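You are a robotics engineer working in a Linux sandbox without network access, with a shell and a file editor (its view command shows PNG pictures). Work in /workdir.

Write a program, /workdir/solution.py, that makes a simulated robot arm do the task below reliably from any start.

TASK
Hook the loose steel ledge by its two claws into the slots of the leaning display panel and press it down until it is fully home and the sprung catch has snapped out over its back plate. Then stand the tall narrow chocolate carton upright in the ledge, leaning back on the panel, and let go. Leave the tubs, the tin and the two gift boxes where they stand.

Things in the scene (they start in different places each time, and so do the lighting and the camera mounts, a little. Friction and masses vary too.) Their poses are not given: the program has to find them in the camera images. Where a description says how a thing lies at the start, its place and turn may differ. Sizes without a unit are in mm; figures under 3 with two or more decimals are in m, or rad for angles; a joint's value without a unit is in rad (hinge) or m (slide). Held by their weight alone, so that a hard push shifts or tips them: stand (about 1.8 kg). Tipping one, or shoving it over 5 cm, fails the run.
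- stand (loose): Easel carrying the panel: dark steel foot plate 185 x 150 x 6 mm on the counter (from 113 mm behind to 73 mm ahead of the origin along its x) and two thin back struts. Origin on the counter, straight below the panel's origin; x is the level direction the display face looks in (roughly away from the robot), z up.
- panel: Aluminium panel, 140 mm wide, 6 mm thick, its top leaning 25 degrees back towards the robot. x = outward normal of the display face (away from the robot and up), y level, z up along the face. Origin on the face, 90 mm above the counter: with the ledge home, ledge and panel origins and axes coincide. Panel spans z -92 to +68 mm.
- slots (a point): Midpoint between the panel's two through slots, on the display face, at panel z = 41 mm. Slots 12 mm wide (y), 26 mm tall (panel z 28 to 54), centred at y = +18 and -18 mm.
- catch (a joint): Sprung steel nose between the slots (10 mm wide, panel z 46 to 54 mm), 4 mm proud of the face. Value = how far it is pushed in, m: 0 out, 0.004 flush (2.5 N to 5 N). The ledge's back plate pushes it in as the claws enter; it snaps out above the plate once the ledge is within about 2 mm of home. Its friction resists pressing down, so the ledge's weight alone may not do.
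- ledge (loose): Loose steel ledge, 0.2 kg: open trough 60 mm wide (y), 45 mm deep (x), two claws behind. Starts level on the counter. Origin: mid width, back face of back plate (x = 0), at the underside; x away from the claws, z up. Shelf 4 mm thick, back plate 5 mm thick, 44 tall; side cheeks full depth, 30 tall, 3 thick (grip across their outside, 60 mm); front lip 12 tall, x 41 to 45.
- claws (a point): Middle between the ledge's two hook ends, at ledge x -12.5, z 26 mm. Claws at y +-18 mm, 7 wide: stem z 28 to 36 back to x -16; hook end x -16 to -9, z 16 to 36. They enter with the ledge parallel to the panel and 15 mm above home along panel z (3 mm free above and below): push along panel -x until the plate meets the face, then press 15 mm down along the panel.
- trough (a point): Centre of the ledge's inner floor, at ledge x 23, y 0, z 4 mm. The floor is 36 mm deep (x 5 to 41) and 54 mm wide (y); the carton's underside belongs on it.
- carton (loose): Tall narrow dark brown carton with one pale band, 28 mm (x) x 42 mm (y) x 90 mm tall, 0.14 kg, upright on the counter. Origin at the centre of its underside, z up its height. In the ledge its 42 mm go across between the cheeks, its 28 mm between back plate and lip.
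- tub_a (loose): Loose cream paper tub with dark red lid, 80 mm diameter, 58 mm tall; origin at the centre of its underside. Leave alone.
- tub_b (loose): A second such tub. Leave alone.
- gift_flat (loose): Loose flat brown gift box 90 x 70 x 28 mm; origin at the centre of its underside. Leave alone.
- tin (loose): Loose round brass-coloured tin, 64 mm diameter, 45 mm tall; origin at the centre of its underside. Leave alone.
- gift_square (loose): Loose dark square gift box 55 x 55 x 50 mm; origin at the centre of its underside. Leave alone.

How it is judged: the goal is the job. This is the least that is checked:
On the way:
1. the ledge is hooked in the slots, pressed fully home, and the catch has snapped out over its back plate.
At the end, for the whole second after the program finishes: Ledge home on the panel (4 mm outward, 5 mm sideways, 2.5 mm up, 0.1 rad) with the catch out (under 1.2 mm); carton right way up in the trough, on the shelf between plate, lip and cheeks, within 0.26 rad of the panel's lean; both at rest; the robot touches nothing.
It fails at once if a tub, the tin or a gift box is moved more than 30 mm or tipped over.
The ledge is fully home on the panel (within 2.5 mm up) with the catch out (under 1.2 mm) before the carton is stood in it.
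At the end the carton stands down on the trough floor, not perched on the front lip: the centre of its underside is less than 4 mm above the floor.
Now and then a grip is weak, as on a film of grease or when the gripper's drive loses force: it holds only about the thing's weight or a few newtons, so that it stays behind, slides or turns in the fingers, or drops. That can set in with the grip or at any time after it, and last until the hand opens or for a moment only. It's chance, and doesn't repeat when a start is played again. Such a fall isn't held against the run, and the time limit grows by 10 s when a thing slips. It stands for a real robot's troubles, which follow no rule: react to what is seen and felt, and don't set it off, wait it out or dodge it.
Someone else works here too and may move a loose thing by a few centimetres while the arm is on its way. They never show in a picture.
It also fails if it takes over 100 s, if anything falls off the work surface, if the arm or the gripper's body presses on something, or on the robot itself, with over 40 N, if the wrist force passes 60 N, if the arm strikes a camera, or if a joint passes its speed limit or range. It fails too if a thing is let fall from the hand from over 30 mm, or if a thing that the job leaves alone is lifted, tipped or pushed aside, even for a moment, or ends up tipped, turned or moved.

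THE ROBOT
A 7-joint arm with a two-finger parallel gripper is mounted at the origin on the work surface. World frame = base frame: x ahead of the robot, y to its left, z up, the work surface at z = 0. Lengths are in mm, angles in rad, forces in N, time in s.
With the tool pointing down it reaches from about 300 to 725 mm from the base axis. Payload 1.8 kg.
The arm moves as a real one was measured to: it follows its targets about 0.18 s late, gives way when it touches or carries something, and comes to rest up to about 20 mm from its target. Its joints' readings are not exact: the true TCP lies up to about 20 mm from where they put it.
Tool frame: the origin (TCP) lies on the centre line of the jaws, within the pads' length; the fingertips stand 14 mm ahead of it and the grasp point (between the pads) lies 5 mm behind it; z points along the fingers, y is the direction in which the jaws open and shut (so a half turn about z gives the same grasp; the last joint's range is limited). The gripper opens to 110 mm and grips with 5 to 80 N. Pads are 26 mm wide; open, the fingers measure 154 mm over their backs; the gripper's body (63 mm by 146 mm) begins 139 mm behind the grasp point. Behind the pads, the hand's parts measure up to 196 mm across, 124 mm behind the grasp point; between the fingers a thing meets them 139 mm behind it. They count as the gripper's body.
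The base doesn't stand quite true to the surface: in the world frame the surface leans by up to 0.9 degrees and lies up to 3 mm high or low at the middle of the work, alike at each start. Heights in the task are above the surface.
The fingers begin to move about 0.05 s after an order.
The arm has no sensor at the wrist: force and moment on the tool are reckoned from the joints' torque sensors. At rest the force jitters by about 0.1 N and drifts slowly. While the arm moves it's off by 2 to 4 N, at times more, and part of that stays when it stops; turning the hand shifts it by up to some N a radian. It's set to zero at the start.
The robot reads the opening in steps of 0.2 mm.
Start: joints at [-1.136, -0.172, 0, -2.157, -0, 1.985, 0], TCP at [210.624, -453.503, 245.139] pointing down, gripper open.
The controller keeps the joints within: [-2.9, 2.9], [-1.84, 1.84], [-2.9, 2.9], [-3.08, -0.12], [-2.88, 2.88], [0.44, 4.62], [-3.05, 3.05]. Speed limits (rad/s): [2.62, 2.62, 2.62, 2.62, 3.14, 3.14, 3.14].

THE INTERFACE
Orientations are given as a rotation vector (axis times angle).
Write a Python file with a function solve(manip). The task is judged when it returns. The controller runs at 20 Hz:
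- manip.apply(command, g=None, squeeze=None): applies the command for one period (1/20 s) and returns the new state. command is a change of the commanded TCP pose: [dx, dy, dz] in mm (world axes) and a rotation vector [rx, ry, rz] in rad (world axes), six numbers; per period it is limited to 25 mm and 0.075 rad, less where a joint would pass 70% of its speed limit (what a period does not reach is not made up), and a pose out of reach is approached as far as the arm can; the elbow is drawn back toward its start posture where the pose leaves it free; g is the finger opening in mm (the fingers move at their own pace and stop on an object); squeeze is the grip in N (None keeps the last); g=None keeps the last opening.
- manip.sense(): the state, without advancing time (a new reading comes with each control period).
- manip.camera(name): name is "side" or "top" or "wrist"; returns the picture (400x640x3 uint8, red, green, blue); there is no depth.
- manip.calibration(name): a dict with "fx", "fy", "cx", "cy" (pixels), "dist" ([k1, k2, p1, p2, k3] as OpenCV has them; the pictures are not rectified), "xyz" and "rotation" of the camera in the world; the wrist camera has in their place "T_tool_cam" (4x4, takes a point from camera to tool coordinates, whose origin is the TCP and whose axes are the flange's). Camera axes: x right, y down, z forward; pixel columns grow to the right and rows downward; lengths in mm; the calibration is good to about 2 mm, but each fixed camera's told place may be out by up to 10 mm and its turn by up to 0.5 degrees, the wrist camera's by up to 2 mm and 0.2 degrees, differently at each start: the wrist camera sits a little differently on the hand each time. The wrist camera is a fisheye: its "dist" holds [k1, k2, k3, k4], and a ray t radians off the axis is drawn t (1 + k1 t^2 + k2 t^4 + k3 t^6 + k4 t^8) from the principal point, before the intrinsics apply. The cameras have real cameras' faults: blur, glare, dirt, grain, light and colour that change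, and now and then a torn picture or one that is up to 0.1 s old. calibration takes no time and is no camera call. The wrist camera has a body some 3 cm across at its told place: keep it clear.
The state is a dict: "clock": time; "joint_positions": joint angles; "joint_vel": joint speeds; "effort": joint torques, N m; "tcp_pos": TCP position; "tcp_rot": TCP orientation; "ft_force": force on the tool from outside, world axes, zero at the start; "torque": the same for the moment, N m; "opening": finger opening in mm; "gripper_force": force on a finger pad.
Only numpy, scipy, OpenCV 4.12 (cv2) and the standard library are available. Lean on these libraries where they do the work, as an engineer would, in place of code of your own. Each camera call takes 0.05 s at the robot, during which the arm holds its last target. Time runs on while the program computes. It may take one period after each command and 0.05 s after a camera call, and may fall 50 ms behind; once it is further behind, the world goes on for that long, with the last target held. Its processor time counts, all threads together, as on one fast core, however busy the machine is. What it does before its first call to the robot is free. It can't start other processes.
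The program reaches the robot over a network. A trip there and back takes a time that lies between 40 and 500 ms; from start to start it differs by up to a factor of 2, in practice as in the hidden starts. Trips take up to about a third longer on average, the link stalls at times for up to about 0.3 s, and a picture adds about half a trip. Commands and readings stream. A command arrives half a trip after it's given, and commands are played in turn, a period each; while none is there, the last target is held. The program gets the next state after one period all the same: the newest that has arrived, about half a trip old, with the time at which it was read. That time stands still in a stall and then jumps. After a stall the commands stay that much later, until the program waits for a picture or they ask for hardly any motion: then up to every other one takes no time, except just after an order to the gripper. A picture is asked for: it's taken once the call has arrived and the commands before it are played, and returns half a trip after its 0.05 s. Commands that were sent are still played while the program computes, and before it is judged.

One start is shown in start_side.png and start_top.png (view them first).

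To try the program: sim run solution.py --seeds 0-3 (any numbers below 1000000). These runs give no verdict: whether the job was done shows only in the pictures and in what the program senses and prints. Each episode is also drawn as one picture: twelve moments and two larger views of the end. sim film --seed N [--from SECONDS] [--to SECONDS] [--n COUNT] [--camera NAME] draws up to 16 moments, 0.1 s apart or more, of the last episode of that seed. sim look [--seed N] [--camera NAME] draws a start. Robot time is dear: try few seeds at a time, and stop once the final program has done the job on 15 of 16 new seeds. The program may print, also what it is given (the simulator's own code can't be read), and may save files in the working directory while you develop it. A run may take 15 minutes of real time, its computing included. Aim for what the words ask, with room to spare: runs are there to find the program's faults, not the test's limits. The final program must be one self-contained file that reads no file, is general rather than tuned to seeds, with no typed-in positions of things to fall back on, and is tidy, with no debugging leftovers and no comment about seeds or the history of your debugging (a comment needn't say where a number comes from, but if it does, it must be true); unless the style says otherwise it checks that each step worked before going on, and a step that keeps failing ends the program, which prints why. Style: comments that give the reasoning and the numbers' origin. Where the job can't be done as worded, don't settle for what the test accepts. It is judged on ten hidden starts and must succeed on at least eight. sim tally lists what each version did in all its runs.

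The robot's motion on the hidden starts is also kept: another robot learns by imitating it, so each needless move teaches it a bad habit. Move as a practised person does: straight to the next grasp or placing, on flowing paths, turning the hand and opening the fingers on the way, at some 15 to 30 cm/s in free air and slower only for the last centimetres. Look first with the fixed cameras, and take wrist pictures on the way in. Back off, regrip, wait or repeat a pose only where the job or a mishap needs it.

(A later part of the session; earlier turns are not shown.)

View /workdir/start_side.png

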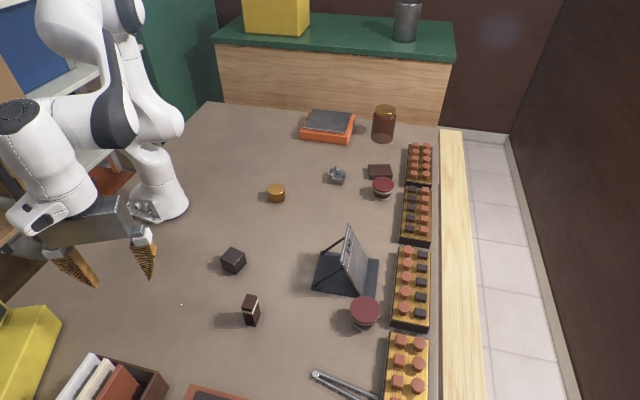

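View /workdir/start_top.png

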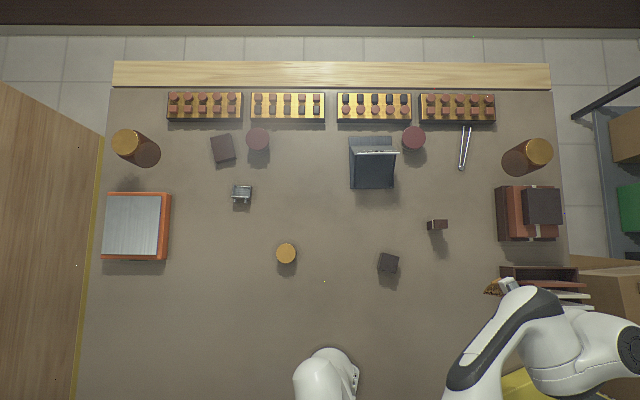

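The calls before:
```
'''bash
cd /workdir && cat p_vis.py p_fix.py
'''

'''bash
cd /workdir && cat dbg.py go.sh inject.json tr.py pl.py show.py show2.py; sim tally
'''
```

```text
import copy
import itertools
from dataclasses import dataclass

import cv2
import numpy as np
from scipy.interpolate import BSpline, CubicHermiteSpline
from scipy.spatial import ConvexHull
from scipy.spatial.transform import Rotation

# ---------------------------------------------------------------- geometry

inv = np.linalg.inv
SAME = np.eye(4)
UP = np.array([0.0, 0.0, 1.0])


def rot(vector):
    return cv2.Rodrigues(np.asarray(vector, float))[0]


def rotvec(matrix):
    return Rotation.from_matrix(matrix[:3, :3]).as_rotvec()


def pose(xyz=(0, 0, 0), turn=(0, 0, 0)):
    T = np.eye(4)
    T[:3, :3], T[:3, 3] = rot(turn), xyz
    return T


def carry(T, points):
    return np.asarray(points, float) @ T[:3, :3].T + T[:3, 3]


def span(reach, step):
    return np.linspace(-reach, reach, 2 * round(reach / step) + 1)


def wrap(angle):
    return (angle + np.pi) % (2 * np.pi) - np.pi


def heading(T):
    """Turn about the vertical, read from the y axis, which stays level when a thing leans."""
    return np.arctan2(-T[0, 1], T[1, 1])


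# ---------------------------------------------------------------- shapes

def box(x, y, z):
    """All combinations of the coordinates: a box's corners, or a lattice."""
    return np.stack(np.meshgrid(x, y, z, indexing="ij"), -1).reshape(-1, 3).astype(float)


def faces(corners):
    """Outward planes of a convex solid."""
    return np.unique(ConvexHull(corners).equations.round(6), axis=0)


def box_edges(boxes, length):
    """Short strokes (centre, half vector) along the true edges of a union of boxes."""
    low, high = np.array([b.min(0) for b in boxes]), np.array([b.max(0) for b in boxes])
    strokes = {}
    for corners in boxes:
        for a, b in itertools.combinations(corners, 2):
            if np.count_nonzero(b - a) != 1:
                continue
            axis = int(np.argmax(b - a))
            around = np.insert(0.1 * np.array([[1, 1], [1, -1], [-1, 1], [-1, -1]]), axis, 0, axis=1)
            cuts = np.unique(np.clip(np.r_[low[:, axis], high[:, axis]], a[axis], b[axis]))
            for start, stop in zip(cuts, cuts[1:]):
                count = int(np.ceil((stop - start) / length))
                half = np.eye(3)[axis] * (stop - start) / count / 2
                for i in range(count):
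                    centre = a + np.eye(3)[axis] * (start - a[axis]) + (2 * i + 1) * half
                    probe = (centre + around)[:, None]
                    # An edge has material in one or three of the four quadrants around it.
                    if ((probe > low) & (probe < high)).all(2).any(1).sum() % 2:
                        strokes[tuple(centre.round(2))] = (centre, half)
    return np.array(list(strokes.values()))


class Shape:
    """Edges to look for, and the convex solids that may hide them."""

    def __init__(self, parts, centre):
        self.centre = np.array(centre, float)
        self.corners = [carry(T, b) for T, boxes, _ in parts for b in boxes]
        self.solids = [faces(c) for c in self.corners]
        edges = [(T, box_edges(boxes, length)) for T, boxes, length in parts]
        self.mid = np.vstack([carry(T, e[:, 0]) for T, e in edges])
        self.half = np.vstack([e[:, 1] @ T[:3, :3].T for T, e in edges])

    def paint(self, strokes):
        """Add edges of colour, as (centre, half vector)."""
        mid, half = np.swapaxes(strokes, 0, 1)
        self.mid, self.half = np.vstack([self.mid, mid]), np.vstack([self.half, half])

    def joined(self, other, T):
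        """This shape with another fixed to it at T."""
        both = copy.copy(self)
        both.corners = self.corners + [carry(T, c) for c in other.corners]
        both.solids = self.solids + other.planes(T)
        both.paint(np.stack([carry(T, other.mid), other.half @ T[:3, :3].T], 1))
        return both

    def planes(self, T):
        back = inv(T)
        return [s @ back for s in self.solids]

    def moved(self, T, step):
        """T after a step (shift, turn about the centre) in the shape's own axes."""
        return T @ pose(self.centre + step[:3], step[3:]) @ pose(-self.centre)

    def step_to(self, T, other):
        D = inv(T) @ other
        return np.r_[carry(D, self.centre) - self.centre, rotvec(D)]


def hidden(solids, eye, points):
    """Which points the solids hide from the eye; a ray must pass 0.3 mm inside to count."""
    planes = np.vstack(solids)
    first = np.cumsum([0] + [len(s) for s in solids[:-1]])
    start = planes[:, :3] @ eye + planes[:, 3] + 0.3
    rate = (points - eye) @ planes[:, :3].T
    rate[rate == 0] = 1e-9
    cross = -start / rate
    enter = np.maximum.reduceat(np.where(rate < 0, cross, 0), first, axis=1)
    leave = np.minimum.reduceat(np.where(rate > 0, cross, 1), first, axis=1)
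    return (enter < leave).any(1)


LEAN = np.radians(25)
PANEL = pose((0, 0, 90), (0, -LEAN, 0))          # panel in the stand's frame

LEDGE_BOXES = [box((0, 45), (-30, 30), (0, 4)), box((0, 5), (-30, 30), (0, 44)),
               box((41, 45), (-30, 30), (0, 12)),
               box((0, 45), (-30, -27), (0, 30)), box((0, 45), (27, 30), (0, 30))]
LEDGE_BOXES += [box(x, (y - 3.5, y + 3.5), z) for y in (-18, 18)
                for x, z in (((-16, 0), (28, 36)), ((-16, -9), (16, 36)))]
PANEL_BOXES = [box((-6, 0), (-70, 70), (-92, 28)), box((-6, 0), (-70, 70), (54, 68))]
PANEL_BOXES += [box((-6, 0), y, (28, 54)) for y in ((-70, -24), (-12, 12), (24, 70))]
CATCH_BOX = box((0, 4), (-5, 5), (46, 54))
FOOT = (SAME, [box((-113, 73), (-75, 75), (0, 6))], 16)

LEDGE = Shape([(SAME, LEDGE_BOXES, 10)], (22.5, 0, 18))
LEDGE.paint([((5, y, 4), (0, 4.5, 0)) for y in range(-22, 23, 9)])   # the crease of shelf and plate
STAND = Shape([FOOT, (PANEL, PANEL_BOXES + [CATCH_BOX], 13)], carry(PANEL, (0, 0, 30)))
CARTON = Shape([(SAME, [box((-14, 14), (-21, 21), (0, 90))], 10)], (0, 0, 60))
BAND = (64, 76)                                  # heights of the pale band, measured in wrist pictures
CARTON.paint([((x, y, z), (0, 5, 0)) for z in BAND for x in (-14, 14) for y in (-15, -5, 5, 15)]
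             + [((x, y, z), (4.5, 0, 0)) for z in BAND for x in (-9, 0, 9) for y in (-21, 21)])


def fingers(opening):
    """Outline of the fingers and their mounts in the tool frame, matched to wrist pictures."""
    solids = []
    for side in (-1, 1):
        def slab(x, y, z):
            return box(x, side * (opening / 2 + np.array(y)), z)
        solids.append(np.vstack([slab((-12, 12), (-0.5, 3), (15,)), slab((-15, 15), (-0.5, 24), (-42,)),
                                 slab((-15, 15), (-0.5, 36), (-85,))]))
        solids.append(slab((-17, 24), (-0.5, 47), (-135, -80)))
    return solids


# ---------------------------------------------------------------- pictures

class View:
    """One picture, the camera that took it, and what stood in front of the lens."""

    def __init__(self, image, cal, tool=None, opening=None):
        self.image, self.cal, self.tool = image, cal, tool
        self.fisheye = tool is not None
        self.T = tool @ cal["T_tool_cam"] if self.fisheye else pose(cal["xyz"], cal["rotation"])
        self.eye, self.to_camera = self.T[:3, 3], inv(self.T)
        self.blockers = [faces(carry(tool, c)) for c in fingers(opening)] if self.fisheye else []
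        # Brightness and two colour differences: steel and counter can be equally bright.
        mix = np.array([[0.3, 0.5, 0.2], [0.9, 0, -0.9], [-0.5, 1, -0.5]], np.float32)
        self.tones = cv2.transform(image.astype(np.float32), mix)
        self.smooth = cv2.GaussianBlur(self.tones, (0, 0), 0.8 if self.fisheye else 0.6)
        self.light = self.smooth[..., 0].copy()
        self.grain = float(np.median(np.linalg.norm(self.smooth[::8, 1::8] - self.smooth[::8, 2::8], axis=2)))
        self.maps = None

    def project(self, points):
        x, y, z = np.moveaxis(carry(self.to_camera, points), -1, 0)
        cal, k = self.cal, self.cal["dist"]
        if self.fisheye:
            r = np.hypot(x, y) + 1e-9
            t = np.arctan2(r, z)
            scale = t * np.polyval([k[3], k[2], k[1], k[0], 1], t * t) / r
            x, y = x * scale, y * scale
        else:
            x, y = x / z, y / z
            r2 = x * x + y * y
            scale = np.polyval([k[4], k[1], k[0], 1], r2)
            x, y = (x * scale + 2 * k[2] * x * y + k[3] * (r2 + 2 * x * x),
                    y * scale + 2 * k[3] * x * y + k[2] * (r2 + 2 * y * y))
        return np.stack([cal["fx"] * x + cal["cx"], cal["fy"] * y + cal["cy"]], -1)

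    def solids(self, things):
        return self.blockers + [s for shape, T in things for s in shape.planes(T)]

    def strokes(self, shape, T, others=()):
        """The shape's visible strokes: indices, pixels, unit normals, half vectors in pixels, and weights."""
        mid, half = carry(T, shape.mid), shape.half @ T[:3, :3].T
        ends = np.vstack([mid - 0.6 * half, mid + 0.6 * half])
        seen = ~hidden(self.solids([(shape, T), *others]), self.eye, ends).reshape(2, -1).any(0)
        uv = self.project(mid)
        along = self.project(mid + half) - uv
        size = np.linalg.norm(along, axis=1)
        seen &= (uv > 3).all(1) & (uv < (636, 393)).all(1) & (size > (1.5 if self.fisheye else 0.3))
        i = np.flatnonzero(seen)
        uv, along, size = uv[i], along[i], size[i]
        normal = along[:, ::-1] * (-1, 1) / size[:, None]
        # A face seen edge-on stacks its strokes on one line; together they count once.
        across = normal @ uv.T - (normal * uv).sum(1)[:, None]
        lengthwise = (along @ uv.T - (along * uv).sum(1)[:, None]) / size[:, None]
        overlap = (1 - np.abs(lengthwise) / (size + size[:, None])).clip(0)
        stacked = (np.exp(-0.5 * (across / (1.6 if self.fisheye else 0.1)) ** 2) * overlap * (normal @ normal.T) ** 8).sum(1)
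        return i, uv, normal, along, 1 / stacked

    def edge_maps(self):
        """For 8 directions, how clearly an edge runs through each pixel, whatever the local contrast."""
        if self.maps is None:
            tones = cv2.pyrDown(self.tones) if self.fisheye else self.smooth
            gx, gy = cv2.Sobel(tones, -1, 1, 0, scale=1 / 8), cv2.Sobel(tones, -1, 0, 1, scale=1 / 8)
            xx, xy, yy = (cv2.GaussianBlur(cv2.transform(a, np.ones((1, 3))), (0, 0), 0.8)
                          for a in (gx * gx, gx * gy, gy * gy))
            level = np.sqrt(cv2.blur(xx + yy, (7, 7)).clip(0)) + 1.5 + self.grain
            a, b = xx - yy, 2 * xy
            size = cv2.magnitude(a, b) + 1e-6
            clear = np.sqrt(size) / level
            a, b = a / size, b / size
            self.maps = np.array([clear * np.maximum(a * np.float32(np.cos(t)) + b * np.float32(np.sin(t)), 0) ** 3
                                  for t in np.arange(8) * np.pi / 4])
        return self.maps


def pick(plane, uv):
    """Bilinear samples of an image at an (a, b, 2) array of pixels."""
    return cv2.remap(plane, uv.astype(np.float32), None, cv2.INTER_LINEAR, borderMode=cv2.BORDER_REPLICATE)


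def shifted_pixels(view, points, shifts):
    """Pixels of the points for each small shift of them all, to first order."""
    uv = view.project(points)
    slope = np.array([view.project(points + d) - view.project(points - d) for d in 10 * np.eye(3)]) / 20
    return (shifts.astype(np.float32) @ slope.reshape(3, -1).astype(np.float32)).reshape(len(shifts), -1, 2) \
        + uv.astype(np.float32)


def edge_score(view, shape, T, shifts, others=()):
    """Mean edge clearness along the shape's outline, for each shift of T."""
    i, _, normal, along, share = view.strokes(shape, T, others)
    if len(i) < 6:
        return np.zeros(len(shifts))
    maps = view.edge_maps()
    count, height, width = maps.shape
    uv = shifted_pixels(view, carry(T, shape.mid[i]), shifts) * np.float32(width / 640)
    layer = np.round(np.arctan2(normal[:, 1], normal[:, 0]) / np.pi * count) % count
    uv[..., 1] = uv[..., 1].clip(0, height - 1) + (layer * height).astype(np.float32)
    weight = share * np.linalg.norm(along, axis=1)
    return pick(maps.reshape(-1, width), uv) @ (weight / weight.sum())


def grid(reach, step):
    return box(span(reach, step), span(reach, step), (0,))


def turned(shape, T, angles):
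    """T turned by each angle about the vertical through the shape's centre."""
    centre = carry(T, shape.centre)
    return [pose(centre, angle * UP) @ pose(-centre) @ T for angle in angles]


def sweep(view, shape, starts, shifts, keep, others=()):
    """The best few distinct poses among all starts and shifts."""
    scores = np.array([edge_score(view, shape, T, shifts, others) for T in starts])
    found = []
    for _ in range(keep):
        a, b = np.unravel_index(scores.argmax(), scores.shape)
        found.append(pose(shifts[b]) @ starts[a])
        alike = [np.trace(T[:3, :3].T @ starts[a][:3, :3]) > 2.95 for T in starts]
        scores[np.ix_(alike, np.linalg.norm(shifts - shifts[b], axis=1) < 5)] = -1
    return found


def band_shows(view, T, others=()):
    """By what share the carton's band is paler than the card above and below it, on the best side.

    The carton's edges alone are too plain: other things fit them too.
    """
    line = span(0.7, 0.35)
    sides = [box(x, y, (56, np.mean(BAND), 83)) for x, y in
             (((-14,), 21 * line), ((14,), 21 * line), (14 * line, (-21,)), (14 * line, (21,)))]
    points = carry(T, np.vstack(sides))
    seen = ~hidden(view.solids([(CARTON, T), *others]), view.eye, points).reshape(4, -1, 3).any(2)
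    below, band, above = pick(view.light, view.project(points)[None]).reshape(-1, 3).T
    share = (band - np.maximum(below, above)) / (band + 5)
    return float(np.median(share.reshape(4, -1) * seen, axis=1).max())


def refine(view, shape, T, expected, spread, others=(), blurs=(3.0, 1.5, 1.0)):
    """Fit T to the picture's edges. `expected` and `spread` (six standard deviations) are the prior.

    Returns the pose and its quality: the share of the visible outline that lies on a clear edge.
    """
    stiff = np.diag(1 / np.square(spread))
    offsets = np.arange(-13.0, 14.0)
    quality = 0.0
    for blur in blurs:
        i, uv, normal, along, share = view.strokes(shape, T, others)
        if len(i) < 6:
            return T, 0.0
        # Colour across each stroke, averaged along it; its steepest places are the candidate edges.
        spots = (uv[:, None, None] + np.linspace(-0.75, 0.75, 6)[:, None, None] * along[:, None, None]
                 + offsets[:, None] * normal[:, None, None])
        profile = pick(view.smooth, spots.reshape(len(i), -1, 2)).reshape(len(i), 6, -1, 3).mean(1)
        steep = np.linalg.norm(np.diff(profile, axis=1), axis=2)
        left, here, right = steep[:, :-2], steep[:, 1:-1], steep[:, 2:]
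        peak = (here > left) & (here >= right)
        where = offsets[1:-2] + 0.5 + peak * 0.5 * (left - right) / np.minimum(left - 2 * here + right, -1e-6)
        # Bright areas spill over their edges; 0.3 px was measured on the ledge when home.
        where += 0.3 * np.tanh(np.diff(profile[..., 0], axis=1)[:, 1:-1] / (0.3 * here + 1e-6))
        floor = 1.0 + 0.8 * view.grain + 0.15 * steep.max(1, keepdims=True)
        clear = peak * here ** 2 / (here ** 2 + floor ** 2)
        weight = share * np.sqrt(np.minimum(np.linalg.norm(along, axis=1) / 8, 1))

        points = shape.mid[i]
        arms = np.cross(np.eye(3)[:, None], points - shape.centre)
        nudges = np.concatenate([np.broadcast_to(np.eye(3)[:, None], arms.shape), arms]) * 0.01
        J = ((view.project(carry(T, points + nudges)) - uv) * normal).sum(2).T / 0.01
        prior, step = shape.step_to(T, expected), np.zeros(6)
        for _ in range(6):
            vote = clear ** 2 * np.exp(-0.5 * ((where - (J @ step)[:, None]) / blur) ** 2)
            total = vote.sum(1)
            trust = weight * total / (total + 0.15)
            target = (vote * where).sum(1) / (total + 1e-9)
            step = np.linalg.solve(J.T * trust @ J + stiff, J.T @ (trust * target) + stiff @ prior)
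        T = shape.moved(T, step)
        match = (clear * np.exp(-0.5 * ((where - (J @ step)[:, None]) / 1.2) ** 2)).max(1)
        quality = float(match @ weight / weight.sum())
    return T, quality * (0.6 + 0.4 * min(band_shows(view, T, others) / 0.15, 1) if shape is CARTON else 1)


GOOD_FIT, POOR_FIT = 0.66, 0.5                   # true fits mostly score 0.6 to 0.85


def locate(view, shape, starts, shifts, spread, others=(), keep=3):
    """Sweep, then fit. Depth is the picture's weak direction, so nearer and farther are tried too."""
    fits = [(*refine(view, shape, T, T, spread, others), T) for T in sweep(view, shape, starts, shifts, keep, others)]
    T, quality, start = max(fits, key=lambda fit: fit[1])
    ray = carry(T, shape.centre) - view.eye
    for depth in (-6, 6):
        deeper = pose(ray * depth / np.linalg.norm(ray)) @ T
        fits.append(refine(view, shape, deeper, start, spread, others, blurs=(4.0, 2.0, 1.0)))
    return max(fits, key=lambda fit: fit[1])[:2]


def track(view, shape, T, spread, search, others=()):
    """Fit a thing that should still be at T. `search` looks further, and must do clearly better to win."""
    near = max((refine(view, shape, T, T, spread, others, blurs) for blurs in ((2.0, 1.0), (5.0, 2.5, 1.0))),
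               key=lambda fit: fit[1])
    if near[1] > GOOD_FIT:
        return near
    far = search()
    return far if far[1] > near[1] + 0.08 else near


# ---------------------------------------------------------------- the fixed cameras

def overhead(view, plane, height):
    """An image plane resampled on a 4 mm grid at a height above the counter, and that grid."""
    points = box(np.arange(0, 860, 4), np.arange(-800, 800, 4), (height,)).reshape(215, 400, 3)
    coarse = view.project(points[2::5, 2::5]).astype(np.float32)
    return points, pick(plane, cv2.resize(coarse, (400, 215)))


def ring_mean(flat, inner, outer):
    radius = 4 * np.hypot(*np.mgrid[-20:21, -20:21])
    ring = ((radius >= inner) & (radius <= outer)).astype(np.float32)
    return cv2.filter2D(flat, -1, ring / ring.sum())


def peaks(points, score, keep):
    """The best few local maxima within the arm's reach."""
    radius = np.hypot(points[..., 0], points[..., 1])
    peak = (score == cv2.dilate(score, np.ones((13, 13)))) & (radius > 280) & (radius < 770)
    return points[peak][np.argsort(-score[peak])[:keep]]


def upright(shape, place, yaw):
    return pose((place[0], place[1], 0), (0, 0, yaw)) @ pose(-shape.centre * (1, 1, 0))


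def likeness(view, plane, T, points, marked, shifts, noise):
    """Correlation of the plane, sampled at the points, with the first `marked` points standing out."""
    values = pick(plane, shifted_pixels(view, carry(T, points), shifts))
    values -= values.mean(1, keepdims=True)
    pattern = np.arange(len(points)) < marked
    pattern = (pattern - pattern.mean()) / pattern.std()
    return values @ pattern / len(pattern) / np.sqrt((values ** 2).mean(1) + noise ** 2)


def agree(top, side, score, groups, reach, step):
    """The pose that scores best in the top picture and that the side picture bears out.

    Each group holds the turns to try at one place. The two calibrations may disagree by some
    20 mm, so the side picture is searched that far around the top picture's best match.
    """
    shifts, slack, found = grid(reach, step), grid(21, 3), []
    for starts in groups:
        for T in starts:
            scores = score(top, T, shifts)
            found.append((scores.max(), pose(shifts[scores.argmax()]) @ T))
    found.sort(key=lambda item: -item[0])
    best = max(((value + score(side, T, slack).max(), T) for value, T in found[:20]), key=lambda item: item[0])
    return best[1], best[0]


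RIMS = np.vstack([np.linspace((2.5, -28, 44), (2.5, 28, 44), 12), np.linspace((43, -24, 12), (43, 24, 12), 6),
                  *(np.linspace((9, y, 30), (43, y, 30), 6) for y in (-28.5, 28.5)),
                  *(np.linspace((-6, y, 36), (-14, y, 36), 7) for y in (-18, 18))])
STEEL = np.vstack([RIMS, box((12, 23, 34), (-18, -6, 6, 18), (15,))])
LEDGE_PATCH = np.vstack([STEEL, np.linspace((54, -30, 8), (54, 30, 8), 8), box((-9, -14), (-29, -6, 0, 6, 29), (36,)),
                         np.linspace((-24, -24, 30), (-24, 24, 30), 6),
                         *(np.linspace((0, y, 22), (45, y, 22), 6) for y in (-39, 39))])


def find_ledge(top, side):
    """From afar the ledge is a bluish, finely drawn patch on plain counter, with bright rims and claws."""
    planes = {}
    for view in (top, side):
        light = view.smooth[..., 0]
        ridge = light - cv2.GaussianBlur(light, (0, 0), 1.6)
        planes[view] = ridge, cv2.GaussianBlur(-view.smooth[..., 1], (0, 0), 0.8)

    def score(view, T, shifts):
        ridge, blue = planes[view]
        return (2 * edge_score(view, LEDGE, T, shifts) + likeness(view, ridge, T, LEDGE_PATCH, len(RIMS), shifts, 2)
                + 0.6 * likeness(view, blue, T, LEDGE_PATCH, len(STEEL), shifts, 2))

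    level = cv2.blur(top.smooth[..., 0], (25, 25)) + 15
    points, detail = overhead(top, np.tanh(np.abs(planes[top][0]) / level / 0.06), 20)
    _, tint = overhead(top, planes[top][1] / level, 20)
    patch = (ring_mean(detail, 0, 34) - ring_mean(detail, 52, 80)
             + 3 * np.minimum(ring_mean(tint, 0, 28) - ring_mean(tint, 48, 70), 0.1))
    groups = [[upright(LEDGE, place, yaw) for yaw in np.arange(32) * np.pi / 16] for place in peaks(points, patch, 3)]
    return agree(top, side, score, groups, 14, 2)


def find_stand(top, side):
    """The stand is the one large dark bluish patch; it faces roughly away from the robot."""
    points, dark = overhead(top, -np.log(top.smooth[..., 0].clip(5)) - top.smooth[..., 1] / 40, 10)
    patch = cv2.GaussianBlur(dark, (0, 0), 10) - cv2.blur(dark, (91, 91))
    groups = [[upright(STAND, place + (20, 0, 0), yaw) for yaw in np.linspace(-0.63, 0.63, 19)]
              for place in peaks(points, patch, 2)]
    return agree(top, side, lambda view, T, shifts: edge_score(view, STAND, T, shifts), groups, 48, 4)


def carton_score(view, T, shifts):
    """The outline, and the band and the counter around both being paler than the lid and sides."""
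    eye, corners = carry(inv(T), view.eye), CARTON.corners[0]
    near = np.sign(eye)
    sides = np.vstack([box((14 * near[0],), (-14, -5, 5, 14), (0,)), box((-7, 0, 7), (21 * near[1],), (0,))])
    cast = eye + (corners - eye) * eye[2] / (eye[2] - corners[:, 2:])
    hull = cv2.convexHull(cast[:, :2].astype(np.float32))[:, 0]
    outline = np.vstack([hull, (hull + np.roll(hull, 1, 0)) / 2])
    outward = outline - outline.mean(0)
    around = outline + 8 * outward / np.linalg.norm(outward, axis=1, keepdims=True)
    pale = np.vstack([sides + (0, 0, np.mean(BAND)), np.pad(around, ((0, 0), (0, 1)))])
    points = np.vstack([pale, box((-8, 8), (-14, 0, 14), (90,)), sides + (0, 0, 20), sides + (0, 0, 40)])
    return edge_score(view, CARTON, T, shifts) + likeness(view, view.light, T, points, len(pale), shifts, 4)


def find_carton(top, side):
    """The carton is a small dark patch on plain counter."""
    points, light = overhead(top, np.log(top.light.clip(5) + 10), 55)
    around = ring_mean(light, 50, 75)
    clutter = np.sqrt((ring_mean(light ** 2, 50, 75) - around ** 2).clip(0))
    patch = around - ring_mean(light, 0, 20) - 1.5 * clutter
    groups = [[upright(CARTON, place, yaw) for yaw in np.arange(14) * np.pi / 14] for place in peaks(points, patch, 5)]
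    return agree(top, side, carton_score, groups, 33, 3)
```

```text
import sys; sys.path.insert(0,'/workdir')
import numpy as np, pickle, time, traceback, os, json
import solution as S
np.set_printoptions(precision=1,suppress=True,linewidth=200)
INJ=json.load(open('inject.json')) if os.path.exists('inject.json') else {}
class M:
    def __init__(s,m): s.m=m; s.log=[]; s.pics=[]; s.fits=[]; s.job=None; s.n=0; s.inj=INJ.get('%d'%abs(m.calibration('top')['xyz'][0]*1e4))
    def sense(s): return s.m.sense()
    def calibration(s,n): return s.m.calibration(n)
    def camera(s,n):
        im=s.m.camera(n); s.pics.append([n,im,s.m.sense(),None]); return im
    def apply(s,c,g=None,squeeze=None):
        f=sys._getframe(); names=[]
        while f: names.append(f.f_code.co_name); f=f.f_back
        fn='/'.join(names[2:names.index('run')-1][::-1])
        if s.inj and (s.n or s.inj[0] in fn):
            s.n+=1; k=s.n-s.inj[1]
            if k==0: g=s.job.width+s.inj[3]; print('INJECT',s.m.sense()['clock'],s.m.sense()['tcp_pos'])
            if k==s.inj[2]: g=0; s.inj=None
        st=s.m.apply(c,g,squeeze); a=s.job.arm
        s.log.append(dict(st=st,ref=a.ref,off=a.offset.copy(),g=g,point=a.point.copy(),stand=s.job.stand,held=s.job.held,fn=fn)); return st
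def solve(m):
    w=M(m); depth=[0]
    names={id(v):k for k,v in vars(S).items() if isinstance(v,S.Shape)}
    def wrap(f):
        def g(view,shape,*a,**k):
            t=time.process_time(); depth[0]+=1; T,q=f(view,shape,*a,**k); depth[0]-=1; n=names.get(id(shape),'STAND')
            w.pics[-1][3]=view.tool
            if not depth[0]:
                w.fits.append((len(w.pics)-1,n,T,q)); j=w.job; ex=''
                if n=='STAND' and len(w.fits)>1:
                    r=S.inv(T@S.PANEL)@w.fits[-2][2]; ex='rel %s %s'%(r[:3,3],np.degrees(S.rotvec(r)))
                if n!='STAND' and j.held is not None: ex='held %s %.1f'%((S.inv(view.tool)@T)[:3,3],np.degrees(S.slant(S.inv(view.tool)@T)))
                print('%5.1f'%m.sense()['clock'],len(w.pics)-1,n,T[:3,3],np.degrees([T[2,0],T[2,1],S.heading(T)]),'q=%.2f'%q,'%.0fms'%((time.process_time()-t)*1e3),ex)
            return T,q
        return g
    S.locate=wrap(S.locate); S.track=wrap(S.track)
    def spy(n):
        f=getattr(S,n)
        def g(*a):
            r=f(*a); print('     ',n,('%s %.2f'%(r[0][:2,3],r[1]) if isinstance(r,tuple) else r)); return r
        setattr(S,n,g)
    for n in 'find_ledge','find_stand','find_carton','catch_out': spy(n)
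    init=S.Job.__init__
    def ini(self,mm): w.job=self; init(self,mm)
    S.Job.__init__=ini
    try: S.solve(w)
    except Exception: traceback.print_exc(file=sys.stdout)
    finally:
        k='%d'%abs(m.calibration('top')['xyz'][0]*1e4); print('KEY',k)
        pickle.dump((w.log,w.pics,w.fits,{n:m.calibration(n) for n in('top','side','wrist')}),open('d/r_%s.pkl'%k,'wb'))
cat p_vis.py p_fix.py p_arm.py p_job.py > solution.py
sim run dbg.py --seeds $1 > o.txt; awk '/^seed/{s=$2; sub(":","",s)} /KEY/{system("mv d/r_"$2".pkl d/run_"s".pkl")}' o.txt; grep -v KEY o.txt | sed 's/(forces smoothed.*limit)//'
{"3191300": ["enter/bring", 22, 5, 10], "3318877": ["place/bring", 20, 5, 10], "3485857": ["enter/move", 14, 5, 10], "3449565": ["place/move", 3, 5, 10]}from show import *
np.set_printoptions(precision=1,suppress=True,linewidth=220,sign=' ',floatmode='fixed')
log,pics,fits,cals=load(sys.argv[1]); a,b=map(float,sys.argv[2:4]); k=int(sys.argv[4]) if len(sys.argv)>4 else 2
f=lambda v:' '.join('%6.1f'%x for x in v)
for l in log[::k]:
    st=l['st']
    if not a<=st['clock']<=b: continue
    T=true_tool(st['joint_positions'])
    if ('hook' in l['fn'] or 'place' in l['fn']) and l['held'] is not None:
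        P=inv(l['stand']@PANEL); H=l['held']; o=inv(H)@np.r_[l['point'],1]; o=o[:3]
    else: P=np.eye(4); H=np.eye(4); o=np.zeros(3)
    print('%5.2f'%st['clock'],f(carry(P@l['ref']@H,o)-o),'|',f(carry(P@T@H,o)-o),'| r',f(np.degrees(P[:3,:3]@rotvec(T[:3,:3]@l['ref'][:3,:3].T))),'| off',f(P[:3,:3]@l['off']),'| F',f(P[:3,:3]@st['ft_force']),'|',f([st['opening'],st['gripper_force']]),l['fn'][-22:])
from show import *
ims=[]
for s in sys.argv[1:]:
    log,pics,fits,cals=load(s); t=np.array([l['st']['clock'] for l in log]); k=np.r_[True,np.diff(t)>0]; L=[l for l,a in zip(log,k) if a]; t=t[k]
    P=np.array([true_tool(l['st']['joint_positions'])[:3,3] for l in L]); v=np.linalg.norm(np.gradient(P,t,axis=0),axis=1)
    W,H=1900,330; im=np.full((H,W,3),255,np.uint8); X=lambda t:t/max(36,t.max() if hasattr(t,'max') else 36)*1500; sc=1500/max(36,t[-1])
    for y in (100,200,300): cv2.line(im,(0,H-int(y*.9)),(1500,H-int(y*.9)),(220,220,220))
    for p in pics: cv2.line(im,(int(p[2]['clock']*sc),0),(int(p[2]['clock']*sc),H),(0,200,255))
    for y,c in (v,(255,0,0)),(P[:,2],(0,0,255)),(np.array([l['st']['opening'] for l in L]),(0,150,0)),(np.array([abs(l['st']['joint_vel'][6])*100 for l in L]),(200,0,200)):
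        cv2.polylines(im,[np.c_[t*sc,H-1-y*.9].astype(np.int32)],False,c,1,cv2.LINE_AA)
    for a in range(0,int(t[-1]),5): cv2.putText(im,str(a),(int(a*sc),12),0,.4,(0,0,0))
    cv2.polylines(im,[np.c_[1700-P[:,1]*.4,H-P[:,2]*.4-10].astype(np.int32)],False,(0,0,0),1,cv2.LINE_AA)
    cv2.polylines(im,[np.c_[1700-P[:,1]*.4,300-P[:,0]*.4].astype(np.int32)],False,(255,0,0),1,cv2.LINE_AA)
    cv2.line(im,(0,0),(W,0),(0,0,0)); ims.append(im)
cv2.imwrite('m0.png',np.vstack(ims))
from solution import *; import solution as S; from draw import *; import pickle,sys
def load(s): return pickle.load(open(f'd/run_{s}.pkl','rb'))
def getview(pics,cals,i):
    n,im,x,tool=pics[i]
    return View(im,cals[n],tool if tool is not None else true_tool(x['joint_positions']),x['opening']) if n=='wrist' else View(im,cals[n])
if __name__=='__main__':
  O=[]
  for s in sys.argv[1:]:
    log,pics,fits,cals=load(s)
    for i,(n,im,x,_) in enumerate(pics):
        if n!='wrist': continue
        F={f[1]:f for f in fits if f[0]==i}.values()
        o=overlay(getview(pics,cals,i),[(getattr(S,f[1]),f[2]) for f in F],z=2,crop=(200,120,440,400),txt=f'{s}:{i} t={x["clock"]:.1f} '+' '.join('%.2f'%f[3] for f in F))
        O.append(o if len(sys.argv)<3 else cv2.resize(o,None,fx=.66,fy=.66,interpolation=cv2.INTER_AREA))
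  mont(O,4 if len(sys.argv)<3 else 6,'m0.png')
from show import *
O=[]
for a in sys.argv[1:]:
    s,ii=a.split(':'); log,pics,fits,cals=load(s)
    for i in map(int,ii.split(',')):
        F={f[1]:f for f in fits if f[0]==i}.values(); v=getview(pics,cals,i)
        O.append(overlay(v,[(getattr(S,f[1]),f[2]) for f in F],z=2,crop=(200,100,440,380),txt=f'{s}:{i} '+' '.join('%.2f'%f[3] for f in F)))
mont(O,4,'m0.png')
version 1, probe0.py: 2 runs, on seeds 0-1; peak wrist force 0 N, highest fall 0 mm, largest shift of a thing to be left alone 0 mm
version 2, probe0.py: 24 runs, on seeds 0-23; peak wrist force 0 N, highest fall 0 mm, largest shift of a thing to be left alone 0 mm
version 3, probe1.py: 4 runs, on seeds 0-1,6,11; peak wrist force 3 N, highest fall 0 mm, largest shift of a thing to be left alone 0 mm
version 4, dbg.py: 1 runs, on seeds 0; peak wrist force 6 N, highest fall 0 mm, largest shift of a thing to be left alone 0 mm
version 5, dbg.py: 6 runs, on seeds 1-6; peak wrist force 10 N, highest fall 19 mm, largest shift of a thing to be left alone 0 mm
version 6, dbg.py: 12 runs, on seeds 5-14; peak wrist force 31 N, highest fall 111 mm, largest shift of a thing to be left alone 12 mm
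The program as it stands hasn't run.
```

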